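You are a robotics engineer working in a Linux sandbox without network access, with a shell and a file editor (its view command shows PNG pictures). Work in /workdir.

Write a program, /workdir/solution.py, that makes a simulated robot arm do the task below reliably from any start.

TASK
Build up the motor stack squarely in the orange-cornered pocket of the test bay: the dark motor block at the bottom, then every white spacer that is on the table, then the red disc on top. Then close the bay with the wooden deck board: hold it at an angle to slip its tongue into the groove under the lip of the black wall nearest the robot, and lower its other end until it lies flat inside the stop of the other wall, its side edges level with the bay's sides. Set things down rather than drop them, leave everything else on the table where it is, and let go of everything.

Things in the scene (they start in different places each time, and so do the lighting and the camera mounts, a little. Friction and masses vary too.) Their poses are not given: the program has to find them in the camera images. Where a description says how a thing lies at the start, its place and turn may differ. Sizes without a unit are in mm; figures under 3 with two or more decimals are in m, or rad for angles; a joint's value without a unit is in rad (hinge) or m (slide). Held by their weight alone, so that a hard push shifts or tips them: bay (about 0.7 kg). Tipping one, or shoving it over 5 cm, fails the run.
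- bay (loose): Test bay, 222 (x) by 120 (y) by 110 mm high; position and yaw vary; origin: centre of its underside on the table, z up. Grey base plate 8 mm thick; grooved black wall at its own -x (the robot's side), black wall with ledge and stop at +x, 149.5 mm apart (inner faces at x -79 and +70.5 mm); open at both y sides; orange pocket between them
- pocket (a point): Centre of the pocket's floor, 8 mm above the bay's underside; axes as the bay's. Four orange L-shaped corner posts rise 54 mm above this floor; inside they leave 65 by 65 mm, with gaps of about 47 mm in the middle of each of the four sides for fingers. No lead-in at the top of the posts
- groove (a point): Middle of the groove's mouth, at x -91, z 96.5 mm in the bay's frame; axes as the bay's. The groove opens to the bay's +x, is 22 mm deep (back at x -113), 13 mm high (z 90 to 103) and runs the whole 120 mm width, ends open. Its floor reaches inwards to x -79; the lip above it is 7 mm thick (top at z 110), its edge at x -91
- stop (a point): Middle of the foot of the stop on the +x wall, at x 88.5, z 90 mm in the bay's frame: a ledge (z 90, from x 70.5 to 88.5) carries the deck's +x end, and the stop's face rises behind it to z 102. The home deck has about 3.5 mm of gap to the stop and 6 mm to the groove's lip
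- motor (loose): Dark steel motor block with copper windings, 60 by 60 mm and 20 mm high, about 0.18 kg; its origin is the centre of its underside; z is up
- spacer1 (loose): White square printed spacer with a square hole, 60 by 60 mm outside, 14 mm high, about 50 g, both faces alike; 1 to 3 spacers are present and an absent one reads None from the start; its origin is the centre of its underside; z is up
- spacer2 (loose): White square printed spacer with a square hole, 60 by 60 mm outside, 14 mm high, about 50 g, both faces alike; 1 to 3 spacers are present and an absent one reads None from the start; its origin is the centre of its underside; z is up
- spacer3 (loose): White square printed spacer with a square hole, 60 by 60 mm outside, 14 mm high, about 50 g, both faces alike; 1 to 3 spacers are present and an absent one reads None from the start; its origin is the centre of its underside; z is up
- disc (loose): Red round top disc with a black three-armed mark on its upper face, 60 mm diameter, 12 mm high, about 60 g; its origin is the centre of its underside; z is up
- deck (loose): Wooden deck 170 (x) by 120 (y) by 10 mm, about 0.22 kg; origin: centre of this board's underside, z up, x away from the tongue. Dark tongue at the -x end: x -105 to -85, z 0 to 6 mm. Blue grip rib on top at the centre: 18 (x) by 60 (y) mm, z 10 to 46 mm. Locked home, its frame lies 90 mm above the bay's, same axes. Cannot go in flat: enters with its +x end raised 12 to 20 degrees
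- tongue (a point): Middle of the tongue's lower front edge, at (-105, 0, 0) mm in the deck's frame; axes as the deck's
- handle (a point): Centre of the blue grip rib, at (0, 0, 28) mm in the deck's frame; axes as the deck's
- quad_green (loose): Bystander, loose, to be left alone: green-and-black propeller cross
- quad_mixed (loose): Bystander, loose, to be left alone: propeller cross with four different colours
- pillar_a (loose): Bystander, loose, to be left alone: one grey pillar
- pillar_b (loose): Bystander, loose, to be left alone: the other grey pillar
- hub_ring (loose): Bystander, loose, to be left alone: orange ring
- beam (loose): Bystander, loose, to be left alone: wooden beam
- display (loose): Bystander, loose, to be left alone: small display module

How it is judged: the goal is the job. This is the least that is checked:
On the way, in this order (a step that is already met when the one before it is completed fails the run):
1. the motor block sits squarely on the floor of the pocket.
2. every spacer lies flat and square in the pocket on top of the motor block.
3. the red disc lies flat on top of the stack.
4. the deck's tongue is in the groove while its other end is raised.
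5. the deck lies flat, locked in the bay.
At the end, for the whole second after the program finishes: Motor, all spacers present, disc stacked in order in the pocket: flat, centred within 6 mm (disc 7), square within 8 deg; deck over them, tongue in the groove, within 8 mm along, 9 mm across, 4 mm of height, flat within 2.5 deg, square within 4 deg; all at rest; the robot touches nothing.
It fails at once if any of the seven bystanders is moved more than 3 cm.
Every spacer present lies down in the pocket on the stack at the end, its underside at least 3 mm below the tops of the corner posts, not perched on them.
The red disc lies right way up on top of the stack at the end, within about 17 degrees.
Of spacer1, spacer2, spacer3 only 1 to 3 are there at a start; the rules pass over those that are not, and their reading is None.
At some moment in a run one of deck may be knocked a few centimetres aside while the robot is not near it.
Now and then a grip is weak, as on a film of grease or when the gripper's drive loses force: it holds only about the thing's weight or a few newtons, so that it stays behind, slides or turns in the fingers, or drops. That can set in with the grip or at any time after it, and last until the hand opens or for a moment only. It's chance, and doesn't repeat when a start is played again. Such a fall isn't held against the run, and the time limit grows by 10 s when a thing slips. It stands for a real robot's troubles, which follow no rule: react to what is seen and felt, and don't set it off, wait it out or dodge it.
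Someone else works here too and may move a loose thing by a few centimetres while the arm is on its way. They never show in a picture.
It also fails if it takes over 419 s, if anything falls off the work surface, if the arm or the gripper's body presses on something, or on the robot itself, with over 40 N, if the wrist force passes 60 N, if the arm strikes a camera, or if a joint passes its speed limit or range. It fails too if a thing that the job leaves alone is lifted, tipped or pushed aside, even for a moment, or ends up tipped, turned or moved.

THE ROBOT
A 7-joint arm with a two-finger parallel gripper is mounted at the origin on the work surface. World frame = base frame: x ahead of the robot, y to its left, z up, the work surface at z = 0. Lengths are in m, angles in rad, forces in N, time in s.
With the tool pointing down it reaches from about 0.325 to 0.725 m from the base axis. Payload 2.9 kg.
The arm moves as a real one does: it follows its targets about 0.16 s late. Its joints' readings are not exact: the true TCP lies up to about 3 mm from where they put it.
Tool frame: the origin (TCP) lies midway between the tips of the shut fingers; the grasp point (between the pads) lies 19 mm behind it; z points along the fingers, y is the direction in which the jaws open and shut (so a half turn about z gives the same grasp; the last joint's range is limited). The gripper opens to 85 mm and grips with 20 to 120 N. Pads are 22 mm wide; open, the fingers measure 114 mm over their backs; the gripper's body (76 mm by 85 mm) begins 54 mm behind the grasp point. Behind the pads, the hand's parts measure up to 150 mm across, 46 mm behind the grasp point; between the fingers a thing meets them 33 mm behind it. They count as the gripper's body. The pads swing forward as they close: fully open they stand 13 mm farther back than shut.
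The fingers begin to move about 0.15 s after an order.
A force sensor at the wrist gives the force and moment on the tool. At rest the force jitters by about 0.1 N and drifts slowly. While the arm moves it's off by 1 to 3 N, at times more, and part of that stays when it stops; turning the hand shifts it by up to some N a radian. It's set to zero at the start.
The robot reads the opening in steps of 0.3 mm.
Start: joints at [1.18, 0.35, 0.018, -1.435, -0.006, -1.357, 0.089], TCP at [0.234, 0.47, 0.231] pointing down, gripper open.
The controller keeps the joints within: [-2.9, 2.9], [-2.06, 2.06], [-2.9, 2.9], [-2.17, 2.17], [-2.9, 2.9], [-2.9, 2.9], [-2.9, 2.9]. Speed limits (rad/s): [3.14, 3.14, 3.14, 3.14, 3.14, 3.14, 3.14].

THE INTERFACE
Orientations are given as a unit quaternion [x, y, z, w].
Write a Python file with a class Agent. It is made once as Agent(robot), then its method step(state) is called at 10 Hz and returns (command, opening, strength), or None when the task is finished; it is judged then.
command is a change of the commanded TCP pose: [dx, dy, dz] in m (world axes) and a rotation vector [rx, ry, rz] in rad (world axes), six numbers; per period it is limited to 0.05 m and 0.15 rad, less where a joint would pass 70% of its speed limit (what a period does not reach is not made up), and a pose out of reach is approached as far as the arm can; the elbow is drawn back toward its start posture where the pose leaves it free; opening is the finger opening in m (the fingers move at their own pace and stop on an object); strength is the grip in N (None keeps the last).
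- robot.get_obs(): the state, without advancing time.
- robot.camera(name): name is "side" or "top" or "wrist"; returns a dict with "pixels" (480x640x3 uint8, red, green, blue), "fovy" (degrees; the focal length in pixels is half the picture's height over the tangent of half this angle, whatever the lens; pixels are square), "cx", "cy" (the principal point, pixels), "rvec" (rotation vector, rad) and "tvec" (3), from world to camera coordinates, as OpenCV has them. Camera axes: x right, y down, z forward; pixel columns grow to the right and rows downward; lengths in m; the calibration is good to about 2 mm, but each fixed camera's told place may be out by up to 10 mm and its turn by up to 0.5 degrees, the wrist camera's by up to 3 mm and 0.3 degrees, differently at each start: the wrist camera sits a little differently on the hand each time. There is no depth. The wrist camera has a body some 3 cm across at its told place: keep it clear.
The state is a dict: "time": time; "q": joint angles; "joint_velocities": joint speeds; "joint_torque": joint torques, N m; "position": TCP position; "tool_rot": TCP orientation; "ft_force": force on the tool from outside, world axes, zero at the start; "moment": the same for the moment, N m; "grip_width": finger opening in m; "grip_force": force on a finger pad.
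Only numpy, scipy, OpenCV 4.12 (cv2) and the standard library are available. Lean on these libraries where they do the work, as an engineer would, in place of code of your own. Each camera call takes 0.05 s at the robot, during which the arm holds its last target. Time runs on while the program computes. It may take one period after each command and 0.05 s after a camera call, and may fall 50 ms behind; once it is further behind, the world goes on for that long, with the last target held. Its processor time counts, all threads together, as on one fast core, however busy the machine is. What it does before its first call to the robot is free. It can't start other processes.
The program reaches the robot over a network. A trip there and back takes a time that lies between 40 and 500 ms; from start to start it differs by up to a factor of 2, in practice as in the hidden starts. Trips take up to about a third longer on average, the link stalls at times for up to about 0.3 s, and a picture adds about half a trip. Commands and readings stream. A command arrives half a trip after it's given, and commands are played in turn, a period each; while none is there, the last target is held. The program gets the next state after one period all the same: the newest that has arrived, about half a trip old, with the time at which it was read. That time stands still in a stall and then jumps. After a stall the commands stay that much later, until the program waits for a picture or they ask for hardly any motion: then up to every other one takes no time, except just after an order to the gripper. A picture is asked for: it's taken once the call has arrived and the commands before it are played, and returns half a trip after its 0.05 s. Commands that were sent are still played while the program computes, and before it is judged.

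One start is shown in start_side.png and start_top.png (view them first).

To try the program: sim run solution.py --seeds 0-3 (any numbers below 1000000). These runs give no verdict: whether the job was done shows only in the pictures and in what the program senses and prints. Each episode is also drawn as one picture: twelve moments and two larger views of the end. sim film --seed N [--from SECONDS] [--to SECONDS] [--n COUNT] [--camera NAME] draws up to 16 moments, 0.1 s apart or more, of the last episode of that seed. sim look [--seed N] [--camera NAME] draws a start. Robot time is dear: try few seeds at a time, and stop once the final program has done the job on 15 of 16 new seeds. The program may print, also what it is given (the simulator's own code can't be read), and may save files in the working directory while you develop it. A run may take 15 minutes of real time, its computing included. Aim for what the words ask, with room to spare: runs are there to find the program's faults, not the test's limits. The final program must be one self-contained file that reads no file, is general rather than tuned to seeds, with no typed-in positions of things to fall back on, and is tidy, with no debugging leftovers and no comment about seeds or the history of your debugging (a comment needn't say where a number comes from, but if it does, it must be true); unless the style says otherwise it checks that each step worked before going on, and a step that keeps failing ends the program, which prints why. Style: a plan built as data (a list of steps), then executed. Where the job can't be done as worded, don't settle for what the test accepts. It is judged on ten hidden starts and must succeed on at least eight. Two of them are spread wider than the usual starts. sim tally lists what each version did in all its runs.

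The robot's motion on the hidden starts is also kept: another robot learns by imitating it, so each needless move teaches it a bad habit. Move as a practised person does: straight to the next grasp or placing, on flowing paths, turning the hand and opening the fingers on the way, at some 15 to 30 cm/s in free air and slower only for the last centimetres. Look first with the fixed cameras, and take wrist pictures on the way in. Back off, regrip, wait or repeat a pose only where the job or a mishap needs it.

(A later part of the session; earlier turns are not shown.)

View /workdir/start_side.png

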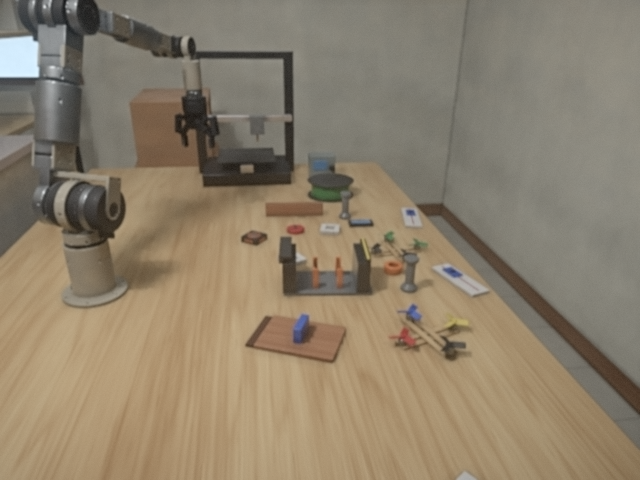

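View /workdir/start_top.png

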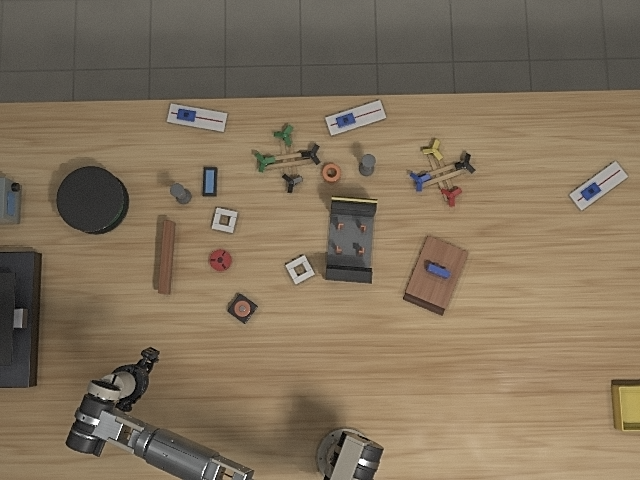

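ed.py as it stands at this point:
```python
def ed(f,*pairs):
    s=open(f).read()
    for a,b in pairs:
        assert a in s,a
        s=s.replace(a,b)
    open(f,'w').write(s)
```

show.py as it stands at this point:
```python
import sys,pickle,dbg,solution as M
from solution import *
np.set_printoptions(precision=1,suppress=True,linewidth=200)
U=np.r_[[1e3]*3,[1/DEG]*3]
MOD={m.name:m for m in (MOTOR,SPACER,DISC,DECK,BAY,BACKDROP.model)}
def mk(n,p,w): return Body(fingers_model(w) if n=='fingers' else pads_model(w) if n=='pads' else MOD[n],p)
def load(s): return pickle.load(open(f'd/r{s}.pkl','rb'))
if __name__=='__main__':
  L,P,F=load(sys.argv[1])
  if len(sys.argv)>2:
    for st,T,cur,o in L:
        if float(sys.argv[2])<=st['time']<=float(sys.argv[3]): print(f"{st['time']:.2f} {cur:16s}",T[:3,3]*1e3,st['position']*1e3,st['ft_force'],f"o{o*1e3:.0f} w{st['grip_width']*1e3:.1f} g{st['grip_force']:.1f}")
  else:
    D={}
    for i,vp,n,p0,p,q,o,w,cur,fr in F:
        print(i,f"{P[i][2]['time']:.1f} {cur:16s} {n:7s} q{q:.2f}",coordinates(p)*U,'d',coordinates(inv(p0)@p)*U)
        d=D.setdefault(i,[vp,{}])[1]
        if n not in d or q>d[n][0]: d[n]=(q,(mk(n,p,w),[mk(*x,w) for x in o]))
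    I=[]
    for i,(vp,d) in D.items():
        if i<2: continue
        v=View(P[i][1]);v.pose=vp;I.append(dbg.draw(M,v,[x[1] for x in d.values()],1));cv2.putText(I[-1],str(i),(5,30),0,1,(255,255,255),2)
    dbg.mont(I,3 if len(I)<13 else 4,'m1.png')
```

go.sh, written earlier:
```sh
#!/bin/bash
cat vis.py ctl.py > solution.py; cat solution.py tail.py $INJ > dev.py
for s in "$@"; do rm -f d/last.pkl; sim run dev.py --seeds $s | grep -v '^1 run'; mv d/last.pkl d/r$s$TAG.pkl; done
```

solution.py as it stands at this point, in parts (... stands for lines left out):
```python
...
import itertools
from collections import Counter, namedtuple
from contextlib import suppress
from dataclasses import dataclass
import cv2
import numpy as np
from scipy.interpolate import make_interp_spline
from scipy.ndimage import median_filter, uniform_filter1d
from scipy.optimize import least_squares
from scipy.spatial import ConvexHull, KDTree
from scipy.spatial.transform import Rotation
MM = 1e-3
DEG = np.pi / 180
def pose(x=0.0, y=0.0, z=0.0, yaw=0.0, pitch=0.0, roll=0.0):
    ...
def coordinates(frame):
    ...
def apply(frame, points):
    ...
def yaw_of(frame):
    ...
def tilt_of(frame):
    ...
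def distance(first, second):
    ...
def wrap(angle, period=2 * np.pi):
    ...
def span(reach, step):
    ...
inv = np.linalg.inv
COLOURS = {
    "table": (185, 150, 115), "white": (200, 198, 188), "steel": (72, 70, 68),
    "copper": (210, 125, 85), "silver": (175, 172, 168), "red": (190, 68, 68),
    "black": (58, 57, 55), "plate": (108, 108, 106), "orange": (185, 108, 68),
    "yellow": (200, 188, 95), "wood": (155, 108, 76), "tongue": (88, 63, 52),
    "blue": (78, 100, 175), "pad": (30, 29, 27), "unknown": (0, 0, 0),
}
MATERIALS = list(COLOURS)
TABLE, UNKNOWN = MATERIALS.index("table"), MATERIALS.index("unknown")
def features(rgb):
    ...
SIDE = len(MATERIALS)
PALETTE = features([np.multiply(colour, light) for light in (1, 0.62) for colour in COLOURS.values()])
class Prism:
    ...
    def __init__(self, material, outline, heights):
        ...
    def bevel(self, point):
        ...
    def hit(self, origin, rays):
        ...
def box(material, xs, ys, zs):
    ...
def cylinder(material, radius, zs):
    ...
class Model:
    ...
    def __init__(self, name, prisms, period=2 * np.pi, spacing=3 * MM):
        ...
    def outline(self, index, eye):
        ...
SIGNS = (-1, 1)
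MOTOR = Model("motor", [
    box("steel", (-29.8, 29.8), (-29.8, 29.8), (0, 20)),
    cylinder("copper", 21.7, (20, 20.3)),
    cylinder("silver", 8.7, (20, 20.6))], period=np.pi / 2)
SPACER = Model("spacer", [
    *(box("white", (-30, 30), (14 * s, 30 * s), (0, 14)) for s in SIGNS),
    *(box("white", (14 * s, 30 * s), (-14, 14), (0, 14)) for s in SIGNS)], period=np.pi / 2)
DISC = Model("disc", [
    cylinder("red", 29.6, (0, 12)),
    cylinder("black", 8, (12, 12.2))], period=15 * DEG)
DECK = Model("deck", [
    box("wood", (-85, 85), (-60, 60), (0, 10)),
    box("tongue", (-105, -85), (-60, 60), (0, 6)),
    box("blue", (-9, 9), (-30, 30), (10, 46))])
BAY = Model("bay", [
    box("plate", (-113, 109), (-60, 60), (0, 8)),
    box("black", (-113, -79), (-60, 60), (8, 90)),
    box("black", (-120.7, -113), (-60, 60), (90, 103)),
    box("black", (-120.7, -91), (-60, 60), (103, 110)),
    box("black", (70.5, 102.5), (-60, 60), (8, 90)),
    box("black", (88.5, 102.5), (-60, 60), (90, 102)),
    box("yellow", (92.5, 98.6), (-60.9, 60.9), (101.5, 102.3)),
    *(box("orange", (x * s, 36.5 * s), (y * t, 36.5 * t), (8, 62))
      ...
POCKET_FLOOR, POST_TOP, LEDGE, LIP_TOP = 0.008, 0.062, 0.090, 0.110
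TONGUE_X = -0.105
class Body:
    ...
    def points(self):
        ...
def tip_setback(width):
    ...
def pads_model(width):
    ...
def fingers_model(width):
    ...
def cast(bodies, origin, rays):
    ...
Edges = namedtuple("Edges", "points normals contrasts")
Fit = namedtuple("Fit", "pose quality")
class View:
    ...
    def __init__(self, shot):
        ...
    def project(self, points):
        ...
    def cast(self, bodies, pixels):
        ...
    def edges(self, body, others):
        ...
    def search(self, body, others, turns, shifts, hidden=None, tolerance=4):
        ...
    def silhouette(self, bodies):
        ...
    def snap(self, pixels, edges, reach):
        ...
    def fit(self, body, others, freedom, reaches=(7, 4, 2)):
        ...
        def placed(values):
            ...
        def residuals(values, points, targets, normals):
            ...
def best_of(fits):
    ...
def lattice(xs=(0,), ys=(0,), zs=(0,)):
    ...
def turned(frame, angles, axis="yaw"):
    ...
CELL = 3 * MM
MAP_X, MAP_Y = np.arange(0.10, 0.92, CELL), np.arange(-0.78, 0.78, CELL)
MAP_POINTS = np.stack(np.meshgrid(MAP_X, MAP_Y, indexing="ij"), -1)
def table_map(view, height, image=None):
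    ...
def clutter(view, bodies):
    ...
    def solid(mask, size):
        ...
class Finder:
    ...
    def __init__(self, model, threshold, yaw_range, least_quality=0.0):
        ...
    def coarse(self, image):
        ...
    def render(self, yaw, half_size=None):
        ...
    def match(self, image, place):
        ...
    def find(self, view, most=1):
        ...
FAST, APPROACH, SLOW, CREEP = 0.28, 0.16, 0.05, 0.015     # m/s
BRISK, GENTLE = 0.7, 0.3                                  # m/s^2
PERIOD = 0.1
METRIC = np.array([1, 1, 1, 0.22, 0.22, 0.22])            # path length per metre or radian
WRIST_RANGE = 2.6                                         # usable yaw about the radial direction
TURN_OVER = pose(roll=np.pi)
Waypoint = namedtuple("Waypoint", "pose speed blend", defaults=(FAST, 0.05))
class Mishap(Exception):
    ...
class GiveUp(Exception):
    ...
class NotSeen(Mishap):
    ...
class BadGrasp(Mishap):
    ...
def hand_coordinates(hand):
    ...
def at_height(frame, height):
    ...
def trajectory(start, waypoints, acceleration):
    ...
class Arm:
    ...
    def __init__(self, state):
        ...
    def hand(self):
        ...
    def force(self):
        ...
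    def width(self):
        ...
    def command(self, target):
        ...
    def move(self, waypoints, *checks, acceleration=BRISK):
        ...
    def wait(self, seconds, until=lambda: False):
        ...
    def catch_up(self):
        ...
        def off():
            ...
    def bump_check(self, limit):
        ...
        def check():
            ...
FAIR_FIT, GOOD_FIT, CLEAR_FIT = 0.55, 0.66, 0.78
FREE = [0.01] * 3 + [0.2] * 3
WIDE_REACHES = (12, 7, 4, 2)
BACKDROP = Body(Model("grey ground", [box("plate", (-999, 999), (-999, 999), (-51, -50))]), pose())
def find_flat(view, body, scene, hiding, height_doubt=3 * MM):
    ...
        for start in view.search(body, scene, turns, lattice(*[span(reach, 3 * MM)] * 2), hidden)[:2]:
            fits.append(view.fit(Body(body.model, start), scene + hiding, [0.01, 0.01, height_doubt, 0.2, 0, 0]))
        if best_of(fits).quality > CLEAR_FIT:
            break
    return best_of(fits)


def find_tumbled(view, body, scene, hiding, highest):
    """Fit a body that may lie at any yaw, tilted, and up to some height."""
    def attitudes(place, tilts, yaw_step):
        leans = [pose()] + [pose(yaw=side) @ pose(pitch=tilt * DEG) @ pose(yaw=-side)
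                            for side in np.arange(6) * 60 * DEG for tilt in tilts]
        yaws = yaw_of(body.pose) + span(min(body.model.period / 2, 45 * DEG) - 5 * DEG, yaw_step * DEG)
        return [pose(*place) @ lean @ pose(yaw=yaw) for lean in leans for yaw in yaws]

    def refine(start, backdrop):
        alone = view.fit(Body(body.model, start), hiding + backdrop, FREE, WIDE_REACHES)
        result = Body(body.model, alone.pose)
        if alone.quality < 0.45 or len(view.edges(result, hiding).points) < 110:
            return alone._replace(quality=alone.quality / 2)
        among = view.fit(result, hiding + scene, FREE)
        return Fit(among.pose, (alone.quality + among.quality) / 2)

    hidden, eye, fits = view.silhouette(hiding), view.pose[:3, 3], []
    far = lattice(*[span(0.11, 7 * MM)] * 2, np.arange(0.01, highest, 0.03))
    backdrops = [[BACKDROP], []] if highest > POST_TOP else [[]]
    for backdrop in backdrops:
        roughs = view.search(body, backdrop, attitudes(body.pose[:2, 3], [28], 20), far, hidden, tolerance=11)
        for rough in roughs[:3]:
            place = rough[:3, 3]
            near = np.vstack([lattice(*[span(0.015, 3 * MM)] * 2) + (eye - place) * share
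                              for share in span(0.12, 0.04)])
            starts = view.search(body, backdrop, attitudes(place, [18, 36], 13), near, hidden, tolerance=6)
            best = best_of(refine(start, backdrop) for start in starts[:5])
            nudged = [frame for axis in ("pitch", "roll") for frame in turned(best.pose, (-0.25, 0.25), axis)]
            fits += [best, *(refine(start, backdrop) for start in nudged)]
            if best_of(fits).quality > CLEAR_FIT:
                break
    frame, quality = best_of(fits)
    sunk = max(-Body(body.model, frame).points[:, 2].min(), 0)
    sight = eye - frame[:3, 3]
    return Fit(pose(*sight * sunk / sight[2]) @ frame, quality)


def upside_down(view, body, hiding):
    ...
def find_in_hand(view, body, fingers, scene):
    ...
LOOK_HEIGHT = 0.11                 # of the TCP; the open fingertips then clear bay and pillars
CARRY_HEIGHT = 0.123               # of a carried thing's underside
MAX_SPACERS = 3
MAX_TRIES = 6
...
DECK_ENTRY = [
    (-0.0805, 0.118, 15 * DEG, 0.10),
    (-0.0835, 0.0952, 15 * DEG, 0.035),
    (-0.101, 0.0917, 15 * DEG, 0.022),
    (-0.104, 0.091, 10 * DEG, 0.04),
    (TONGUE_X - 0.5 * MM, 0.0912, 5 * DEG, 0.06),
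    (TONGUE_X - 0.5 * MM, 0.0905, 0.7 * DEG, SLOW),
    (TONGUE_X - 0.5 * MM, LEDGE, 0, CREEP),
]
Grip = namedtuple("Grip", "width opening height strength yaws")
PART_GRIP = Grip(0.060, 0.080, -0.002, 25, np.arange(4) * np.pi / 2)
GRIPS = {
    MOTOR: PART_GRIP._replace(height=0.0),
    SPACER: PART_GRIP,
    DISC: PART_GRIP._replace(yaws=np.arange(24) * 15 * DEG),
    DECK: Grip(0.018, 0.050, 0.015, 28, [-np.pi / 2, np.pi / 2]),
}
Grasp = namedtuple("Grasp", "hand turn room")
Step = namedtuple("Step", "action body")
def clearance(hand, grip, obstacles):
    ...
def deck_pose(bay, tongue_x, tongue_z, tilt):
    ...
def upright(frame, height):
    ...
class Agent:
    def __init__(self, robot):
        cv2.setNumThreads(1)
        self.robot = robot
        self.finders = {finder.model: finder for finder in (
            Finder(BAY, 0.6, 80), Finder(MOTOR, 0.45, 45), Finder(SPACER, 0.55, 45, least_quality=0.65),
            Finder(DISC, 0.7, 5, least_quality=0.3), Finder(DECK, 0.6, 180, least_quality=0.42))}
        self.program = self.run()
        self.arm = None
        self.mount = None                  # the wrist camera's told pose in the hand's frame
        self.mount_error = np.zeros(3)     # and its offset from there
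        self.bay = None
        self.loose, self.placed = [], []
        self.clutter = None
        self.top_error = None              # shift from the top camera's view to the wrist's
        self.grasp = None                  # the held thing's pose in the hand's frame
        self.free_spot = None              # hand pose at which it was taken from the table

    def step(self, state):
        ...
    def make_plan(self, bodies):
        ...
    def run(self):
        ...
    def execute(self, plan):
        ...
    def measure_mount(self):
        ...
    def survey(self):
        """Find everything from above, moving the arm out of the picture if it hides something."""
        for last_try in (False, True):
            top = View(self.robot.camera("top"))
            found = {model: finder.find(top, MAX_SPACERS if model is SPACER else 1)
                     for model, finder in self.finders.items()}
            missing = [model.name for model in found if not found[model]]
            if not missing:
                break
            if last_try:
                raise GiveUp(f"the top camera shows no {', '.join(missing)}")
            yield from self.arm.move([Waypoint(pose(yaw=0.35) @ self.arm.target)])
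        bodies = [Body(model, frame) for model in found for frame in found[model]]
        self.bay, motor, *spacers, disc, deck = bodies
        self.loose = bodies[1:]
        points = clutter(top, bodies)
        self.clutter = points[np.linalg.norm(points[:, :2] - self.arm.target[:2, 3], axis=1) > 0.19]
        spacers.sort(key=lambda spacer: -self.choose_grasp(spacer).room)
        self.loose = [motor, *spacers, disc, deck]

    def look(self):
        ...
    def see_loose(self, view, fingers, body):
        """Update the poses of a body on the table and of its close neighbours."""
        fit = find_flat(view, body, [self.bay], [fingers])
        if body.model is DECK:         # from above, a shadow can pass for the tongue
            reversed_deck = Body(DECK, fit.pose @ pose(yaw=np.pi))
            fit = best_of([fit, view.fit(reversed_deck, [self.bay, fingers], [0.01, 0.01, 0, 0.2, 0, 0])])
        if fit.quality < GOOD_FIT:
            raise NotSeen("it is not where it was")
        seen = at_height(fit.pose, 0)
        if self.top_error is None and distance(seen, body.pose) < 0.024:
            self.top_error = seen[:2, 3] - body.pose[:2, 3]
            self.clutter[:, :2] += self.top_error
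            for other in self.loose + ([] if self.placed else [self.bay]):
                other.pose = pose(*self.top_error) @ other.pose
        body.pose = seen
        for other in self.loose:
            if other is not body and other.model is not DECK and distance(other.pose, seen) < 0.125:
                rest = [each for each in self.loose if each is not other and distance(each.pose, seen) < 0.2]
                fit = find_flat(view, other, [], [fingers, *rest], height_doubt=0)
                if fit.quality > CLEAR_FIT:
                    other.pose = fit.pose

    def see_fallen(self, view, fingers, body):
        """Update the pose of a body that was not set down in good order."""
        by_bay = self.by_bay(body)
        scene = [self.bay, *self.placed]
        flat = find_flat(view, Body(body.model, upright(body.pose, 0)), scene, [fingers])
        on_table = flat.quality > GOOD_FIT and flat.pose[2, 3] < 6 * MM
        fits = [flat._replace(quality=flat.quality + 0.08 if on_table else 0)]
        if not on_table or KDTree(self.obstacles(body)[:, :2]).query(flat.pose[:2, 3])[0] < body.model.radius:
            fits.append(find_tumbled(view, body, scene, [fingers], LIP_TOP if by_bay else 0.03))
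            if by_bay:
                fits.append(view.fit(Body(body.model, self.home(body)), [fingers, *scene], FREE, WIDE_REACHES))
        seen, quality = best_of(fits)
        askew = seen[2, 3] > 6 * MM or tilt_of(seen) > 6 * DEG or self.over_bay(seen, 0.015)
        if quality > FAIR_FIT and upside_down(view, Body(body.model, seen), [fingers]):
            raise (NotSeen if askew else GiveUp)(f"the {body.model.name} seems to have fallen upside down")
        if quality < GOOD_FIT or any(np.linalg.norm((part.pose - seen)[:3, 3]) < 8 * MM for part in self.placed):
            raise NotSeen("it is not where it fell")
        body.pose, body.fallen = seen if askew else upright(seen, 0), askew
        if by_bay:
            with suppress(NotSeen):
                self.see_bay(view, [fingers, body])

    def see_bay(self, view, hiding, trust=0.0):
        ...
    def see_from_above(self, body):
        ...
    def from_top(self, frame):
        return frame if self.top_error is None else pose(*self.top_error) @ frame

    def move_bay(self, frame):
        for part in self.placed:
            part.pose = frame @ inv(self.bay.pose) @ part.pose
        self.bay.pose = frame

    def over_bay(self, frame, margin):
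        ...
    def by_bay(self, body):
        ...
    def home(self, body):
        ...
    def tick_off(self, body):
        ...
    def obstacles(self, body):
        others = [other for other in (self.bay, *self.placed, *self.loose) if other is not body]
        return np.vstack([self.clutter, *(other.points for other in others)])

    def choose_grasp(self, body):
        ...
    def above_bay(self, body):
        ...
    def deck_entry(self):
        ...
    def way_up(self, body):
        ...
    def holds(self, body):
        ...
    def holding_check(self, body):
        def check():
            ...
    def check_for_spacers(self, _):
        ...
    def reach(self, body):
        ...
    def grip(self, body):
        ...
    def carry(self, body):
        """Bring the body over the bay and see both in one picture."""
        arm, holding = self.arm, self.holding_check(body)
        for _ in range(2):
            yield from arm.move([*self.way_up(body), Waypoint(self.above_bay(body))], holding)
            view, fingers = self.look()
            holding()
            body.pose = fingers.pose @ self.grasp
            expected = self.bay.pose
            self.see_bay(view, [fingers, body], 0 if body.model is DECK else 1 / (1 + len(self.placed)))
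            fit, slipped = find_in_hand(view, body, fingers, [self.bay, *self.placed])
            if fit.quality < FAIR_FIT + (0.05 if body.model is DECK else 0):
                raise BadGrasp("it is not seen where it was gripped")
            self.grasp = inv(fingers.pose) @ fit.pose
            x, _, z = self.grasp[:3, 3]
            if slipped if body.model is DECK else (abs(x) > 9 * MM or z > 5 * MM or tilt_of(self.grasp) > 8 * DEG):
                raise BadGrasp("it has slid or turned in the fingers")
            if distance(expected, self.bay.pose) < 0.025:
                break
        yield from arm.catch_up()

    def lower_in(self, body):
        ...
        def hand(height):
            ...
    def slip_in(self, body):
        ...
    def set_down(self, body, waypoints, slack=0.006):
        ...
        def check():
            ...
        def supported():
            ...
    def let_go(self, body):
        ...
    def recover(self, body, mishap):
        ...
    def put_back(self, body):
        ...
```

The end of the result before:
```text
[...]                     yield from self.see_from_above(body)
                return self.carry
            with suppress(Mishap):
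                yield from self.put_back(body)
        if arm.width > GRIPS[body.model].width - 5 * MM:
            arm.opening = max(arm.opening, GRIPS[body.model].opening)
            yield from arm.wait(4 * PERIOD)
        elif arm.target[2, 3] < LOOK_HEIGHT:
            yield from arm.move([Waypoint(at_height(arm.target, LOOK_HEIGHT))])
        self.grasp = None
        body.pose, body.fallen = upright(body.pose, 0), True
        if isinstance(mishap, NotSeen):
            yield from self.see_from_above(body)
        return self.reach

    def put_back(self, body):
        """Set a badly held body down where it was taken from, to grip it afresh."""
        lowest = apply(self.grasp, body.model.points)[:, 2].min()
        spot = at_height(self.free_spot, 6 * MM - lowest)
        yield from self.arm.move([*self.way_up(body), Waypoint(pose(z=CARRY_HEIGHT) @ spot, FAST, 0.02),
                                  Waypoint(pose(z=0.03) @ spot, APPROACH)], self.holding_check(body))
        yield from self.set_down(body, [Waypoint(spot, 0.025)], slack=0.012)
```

```bash
cd /workdir; python3 - <<'E'
from ed import ed
s=open('ctl.py').read()
a=s.index('        if self.top_error is None and');b=s.index('        for other in self.loose:\n            if other is not body and other.model is not DECK')
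s=s[:a]+'        self.sighted(body, seen)\n'+s[b:]
open('ctl.py','w').write(s)
ed('ctl.py',('''        self.top_error = None              # shift from the top camera's view to the wrist's
''','''        self.top_poses = {}                # of the things that only the top camera has seen so far
        self.top_errors = [np.zeros(2)]    # shifts from its view to the wrist camera's
'''),
('''        self.loose = bodies[1:]
''','''        self.loose, self.top_poses = bodies[1:], {body: body.pose for body in bodies}
'''),
('                    other.pose = fit.pose\n','                    self.sighted(other, fit.pose)\n'),
('''        return frame if self.top_error is None else pose(*self.top_error) @ frame
''','''        return pose(*np.median(self.top_errors, axis=0)) @ frame

    def sighted(self, body, frame):
        """Take over a pose seen from the wrist, and learn the top camera's error from it."""
        body.pose = frame
        from_above = self.top_poses.pop(body, None)
        if from_above is not None and distance(frame, from_above) < 0.026:
            self.top_errors.append((frame - from_above)[:2, 3])
            for other, top_pose in self.top_poses.items():
                other.pose = self.from_top(top_pose)

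    def twins(self, body):
        """Things close by that could be mistaken for the body."""
        return [other for other in self.loose
                if other is not body and other.model is body.model and distance(other.pose, body.pose) < 0.17]
'''),
('        self.bay.pose = frame\n','        self.sighted(self.bay, frame)\n'),
('np.vstack([self.clutter, *(','np.vstack([apply(self.from_top(pose()), self.clutter), *('),
('find_flat(view, body, [self.bay], [fingers])','find_flat(view, body, [self.bay], [fingers, *self.twins(body)])'),
('''        scene = [self.bay, *self.placed]
        flat = find_flat(view, Body(body.model, upright(body.pose, 0)), scene, [fingers])''','''        scene, hiding = [self.bay, *self.placed], [fingers, *self.twins(body)]
        flat = find_flat(view, Body(body.model, upright(body.pose, 0)), scene, hiding)'''),
('find_tumbled(view, body, scene, [fingers],','find_tumbled(view, body, scene, hiding,'),
('''            if slipped if body.model is DECK else (abs(x) > 9 * MM or z > 5 * MM or tilt_of(self.grasp) > 8 * DEG):
''','''            unfit = slipped if body.model is DECK else abs(x) > 9 * MM or z > 5 * MM or tilt_of(self.grasp) > 8 * DEG
            if unfit:
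'''))
E
cat vis.py ctl.py > solution.py; md5sum solution.py; sim run solution.py --seeds 1000-1007 | cut -c1-230
```

```text
c1ff06134ba19140dfbf2220299cf16a  solution.py
seed 1000: ran (70.81 s, 4.91 s of it while the program computed)
  peaks (forces smoothed over 0.04 s; joint_speed as a share of its limit): {'wrist_N': 23.02, 'joint_speed': 0.43}; upsets: ['motor was moved 30 mm at 2.2 s', 'deck knocked at 52.9 s']
  printed:
    Done: the stack is built and the deck is home.
seed 1001: ran (71.91 s, 3.6 s of it while the program computed)
  peaks (forces smoothed over 0.04 s; joint_speed as a share of its limit): {'wrist_N': 32.08, 'joint_speed': 0.31}; upsets: ['motor was moved 31 mm at 3.4 s', 'deck knocked at 40.7 s']
  printed:
    Mishap at 21.1 s in carry (spacer): it slipped out of the fingers
    Done: the stack is built and the deck is home.
seed 1002: ran (57.68 s, 1.68 s of it while the program computed)
  peaks (forces smoothed over 0.04 s; joint_speed as a share of its limit): {'wrist_N': 18.48, 'joint_speed': 0.38}
  printed:
    Done: the stack is built and the deck is home.
seed 1003: ran (67.87 s, 15.78 s of it while the program computed)
  peaks (forces smoothed over 0.04 s; joint_speed as a share of its limit): {'wrist_N': 13.27, 'joint_speed': 0.46}; upsets: ['motor was moved 34 mm at 2.6 s', 'deck knocked at 36.1 s']
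  printed:
    Mishap at 34.0 s in reach (deck): it is not where it was
    Done: the stack is built and the deck is home.
seed 1004: ran (52.01 s, 2.83 s of it while the program computed)
  peaks (forces smoothed over 0.04 s; joint_speed as a share of its limit): {'wrist_N': 28.06, 'joint_speed': 0.39}; upsets: ['motor was moved 32 mm at 3.3 s']
  printed:
    Done: the stack is built and the deck is home.
seed 1005: ran (69.92 s, 2.38 s of it while the program computed)
  peaks (forces smoothed over 0.04 s; joint_speed as a share of its limit): {'wrist_N': 20.1, 'joint_speed': 0.32}
  printed:
    Mishap at 7.7 s in carry (motor): it slipped out of the fingers
    Done: the stack is built and the deck is home.
seed 1006: ran (69.49 s, 2.93 s of it while the program computed)
  peaks (forces smoothed over 0.04 s; joint_speed as a share of its limit): {'wrist_N': 17.81, 'joint_speed': 0.25}; upsets: ['motor was moved 27 mm at 2.7 s', 'deck knocked at 25.0 s']
  printed:
    Mishap at 40.6 s in carry (disc): it slipped out of the fingers
    Mishap at 55.3 s in carry (deck): it slipped out of the fingers
    Done: the stack is built and the deck is home.
seed 1007: ran (62.75 s, 3.32 s of it while the program computed)
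  peaks (forces smoothed over 0.04 s; joint_speed as a share of its limit): {'wrist_N': 21.2, 'joint_speed': 0.39}; upsets: ['motor was moved 19 mm at 2.5 s', 'deck knocked at 25.1 s']
  printed:
    Done: the stack is built and the deck is home.
seed 1000 drawn, picture: /workdir/pics/film_30_1000.png
seed 1001 drawn, picture: /workdir/pics/film_30_1001.png
seed 1002 drawn, picture: /workdir/pics/film_30_1002.png
seed 1003 drawn, picture: /workdir/pics/film_30_1003.png
seed 1004 drawn, picture: /workdir/pics/film_30_1004.png
seed 1005 drawn, picture: /workdir/pics/film_30_1005.png
seed 1006 drawn, picture: /workdir/pics/film_30_1006.png
seed 1007 drawn, picture: /workdir/pics/film_30_1007.png
8 run
```

```bash
cd /workdir; ./go.sh 1003 | cut -c1-200; python3 show.py 1003 | grep "reach:deck" | head -12; python3 -c "
import cv2,dbg
dbg.mont([cv2.resize(cv2.imread(f'pics/film_30_{s}.png')[675:],None,fx=.8,fy=.8,interpolation=cv2.INTER_AREA) for s in range(1000,1008)],2,'m2.png')"
```

View /workdir/m1.png

View /workdir/m2.png

```text
seed 1003: ran (52.1 s, 2.52 s of it while the program computed)
  peaks (forces smoothed over 0.04 s; joint_speed as a share of its limit): {'wrist_N': 14.05, 'joint_speed': 0.46}; upsets: ['motor was moved 34 mm at 2.5 s', 'deck knocked at 33.4 s']
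  printed:
    Mishap at 17.0 s in carry (spacer): it slipped out of the fingers
    Done: the stack is built and the deck is home.
seed 1003 drawn, picture: /workdir/pics/film_31_1003.png
13 38.3 reach:deck       deck    q0.06 [ 569.3 -230.2   -1.2  137.4    0.     0. ] d [ 1.8  0.8 -1.2 -0.7  0.   0. ]
13 38.3 reach:deck       deck    q0.15 [ 563.6 -217.6    1.3  143.6    0.     0. ] d [0.3 2.3 1.3 0.6 0.  0. ]
13 38.3 reach:deck       deck    q0.79 [ 605.4 -209.3   -1.8  140.2    0.     0. ] d [-0.3  3.  -1.8  2.1  0.   0. ]
13 38.3 reach:deck       deck    q0.56 [ 602.1 -212.5   -0.6  140.6    0.     0. ] d [-0.5 -0.9 -0.6 -2.4  0.   0. ]
13 38.3 reach:deck       deck    q0.65 [ 605.5 -209.2   -1.8  -39.6    0.     0. ] d [0.  0.1 0.  0.2 0.  0. ]
```

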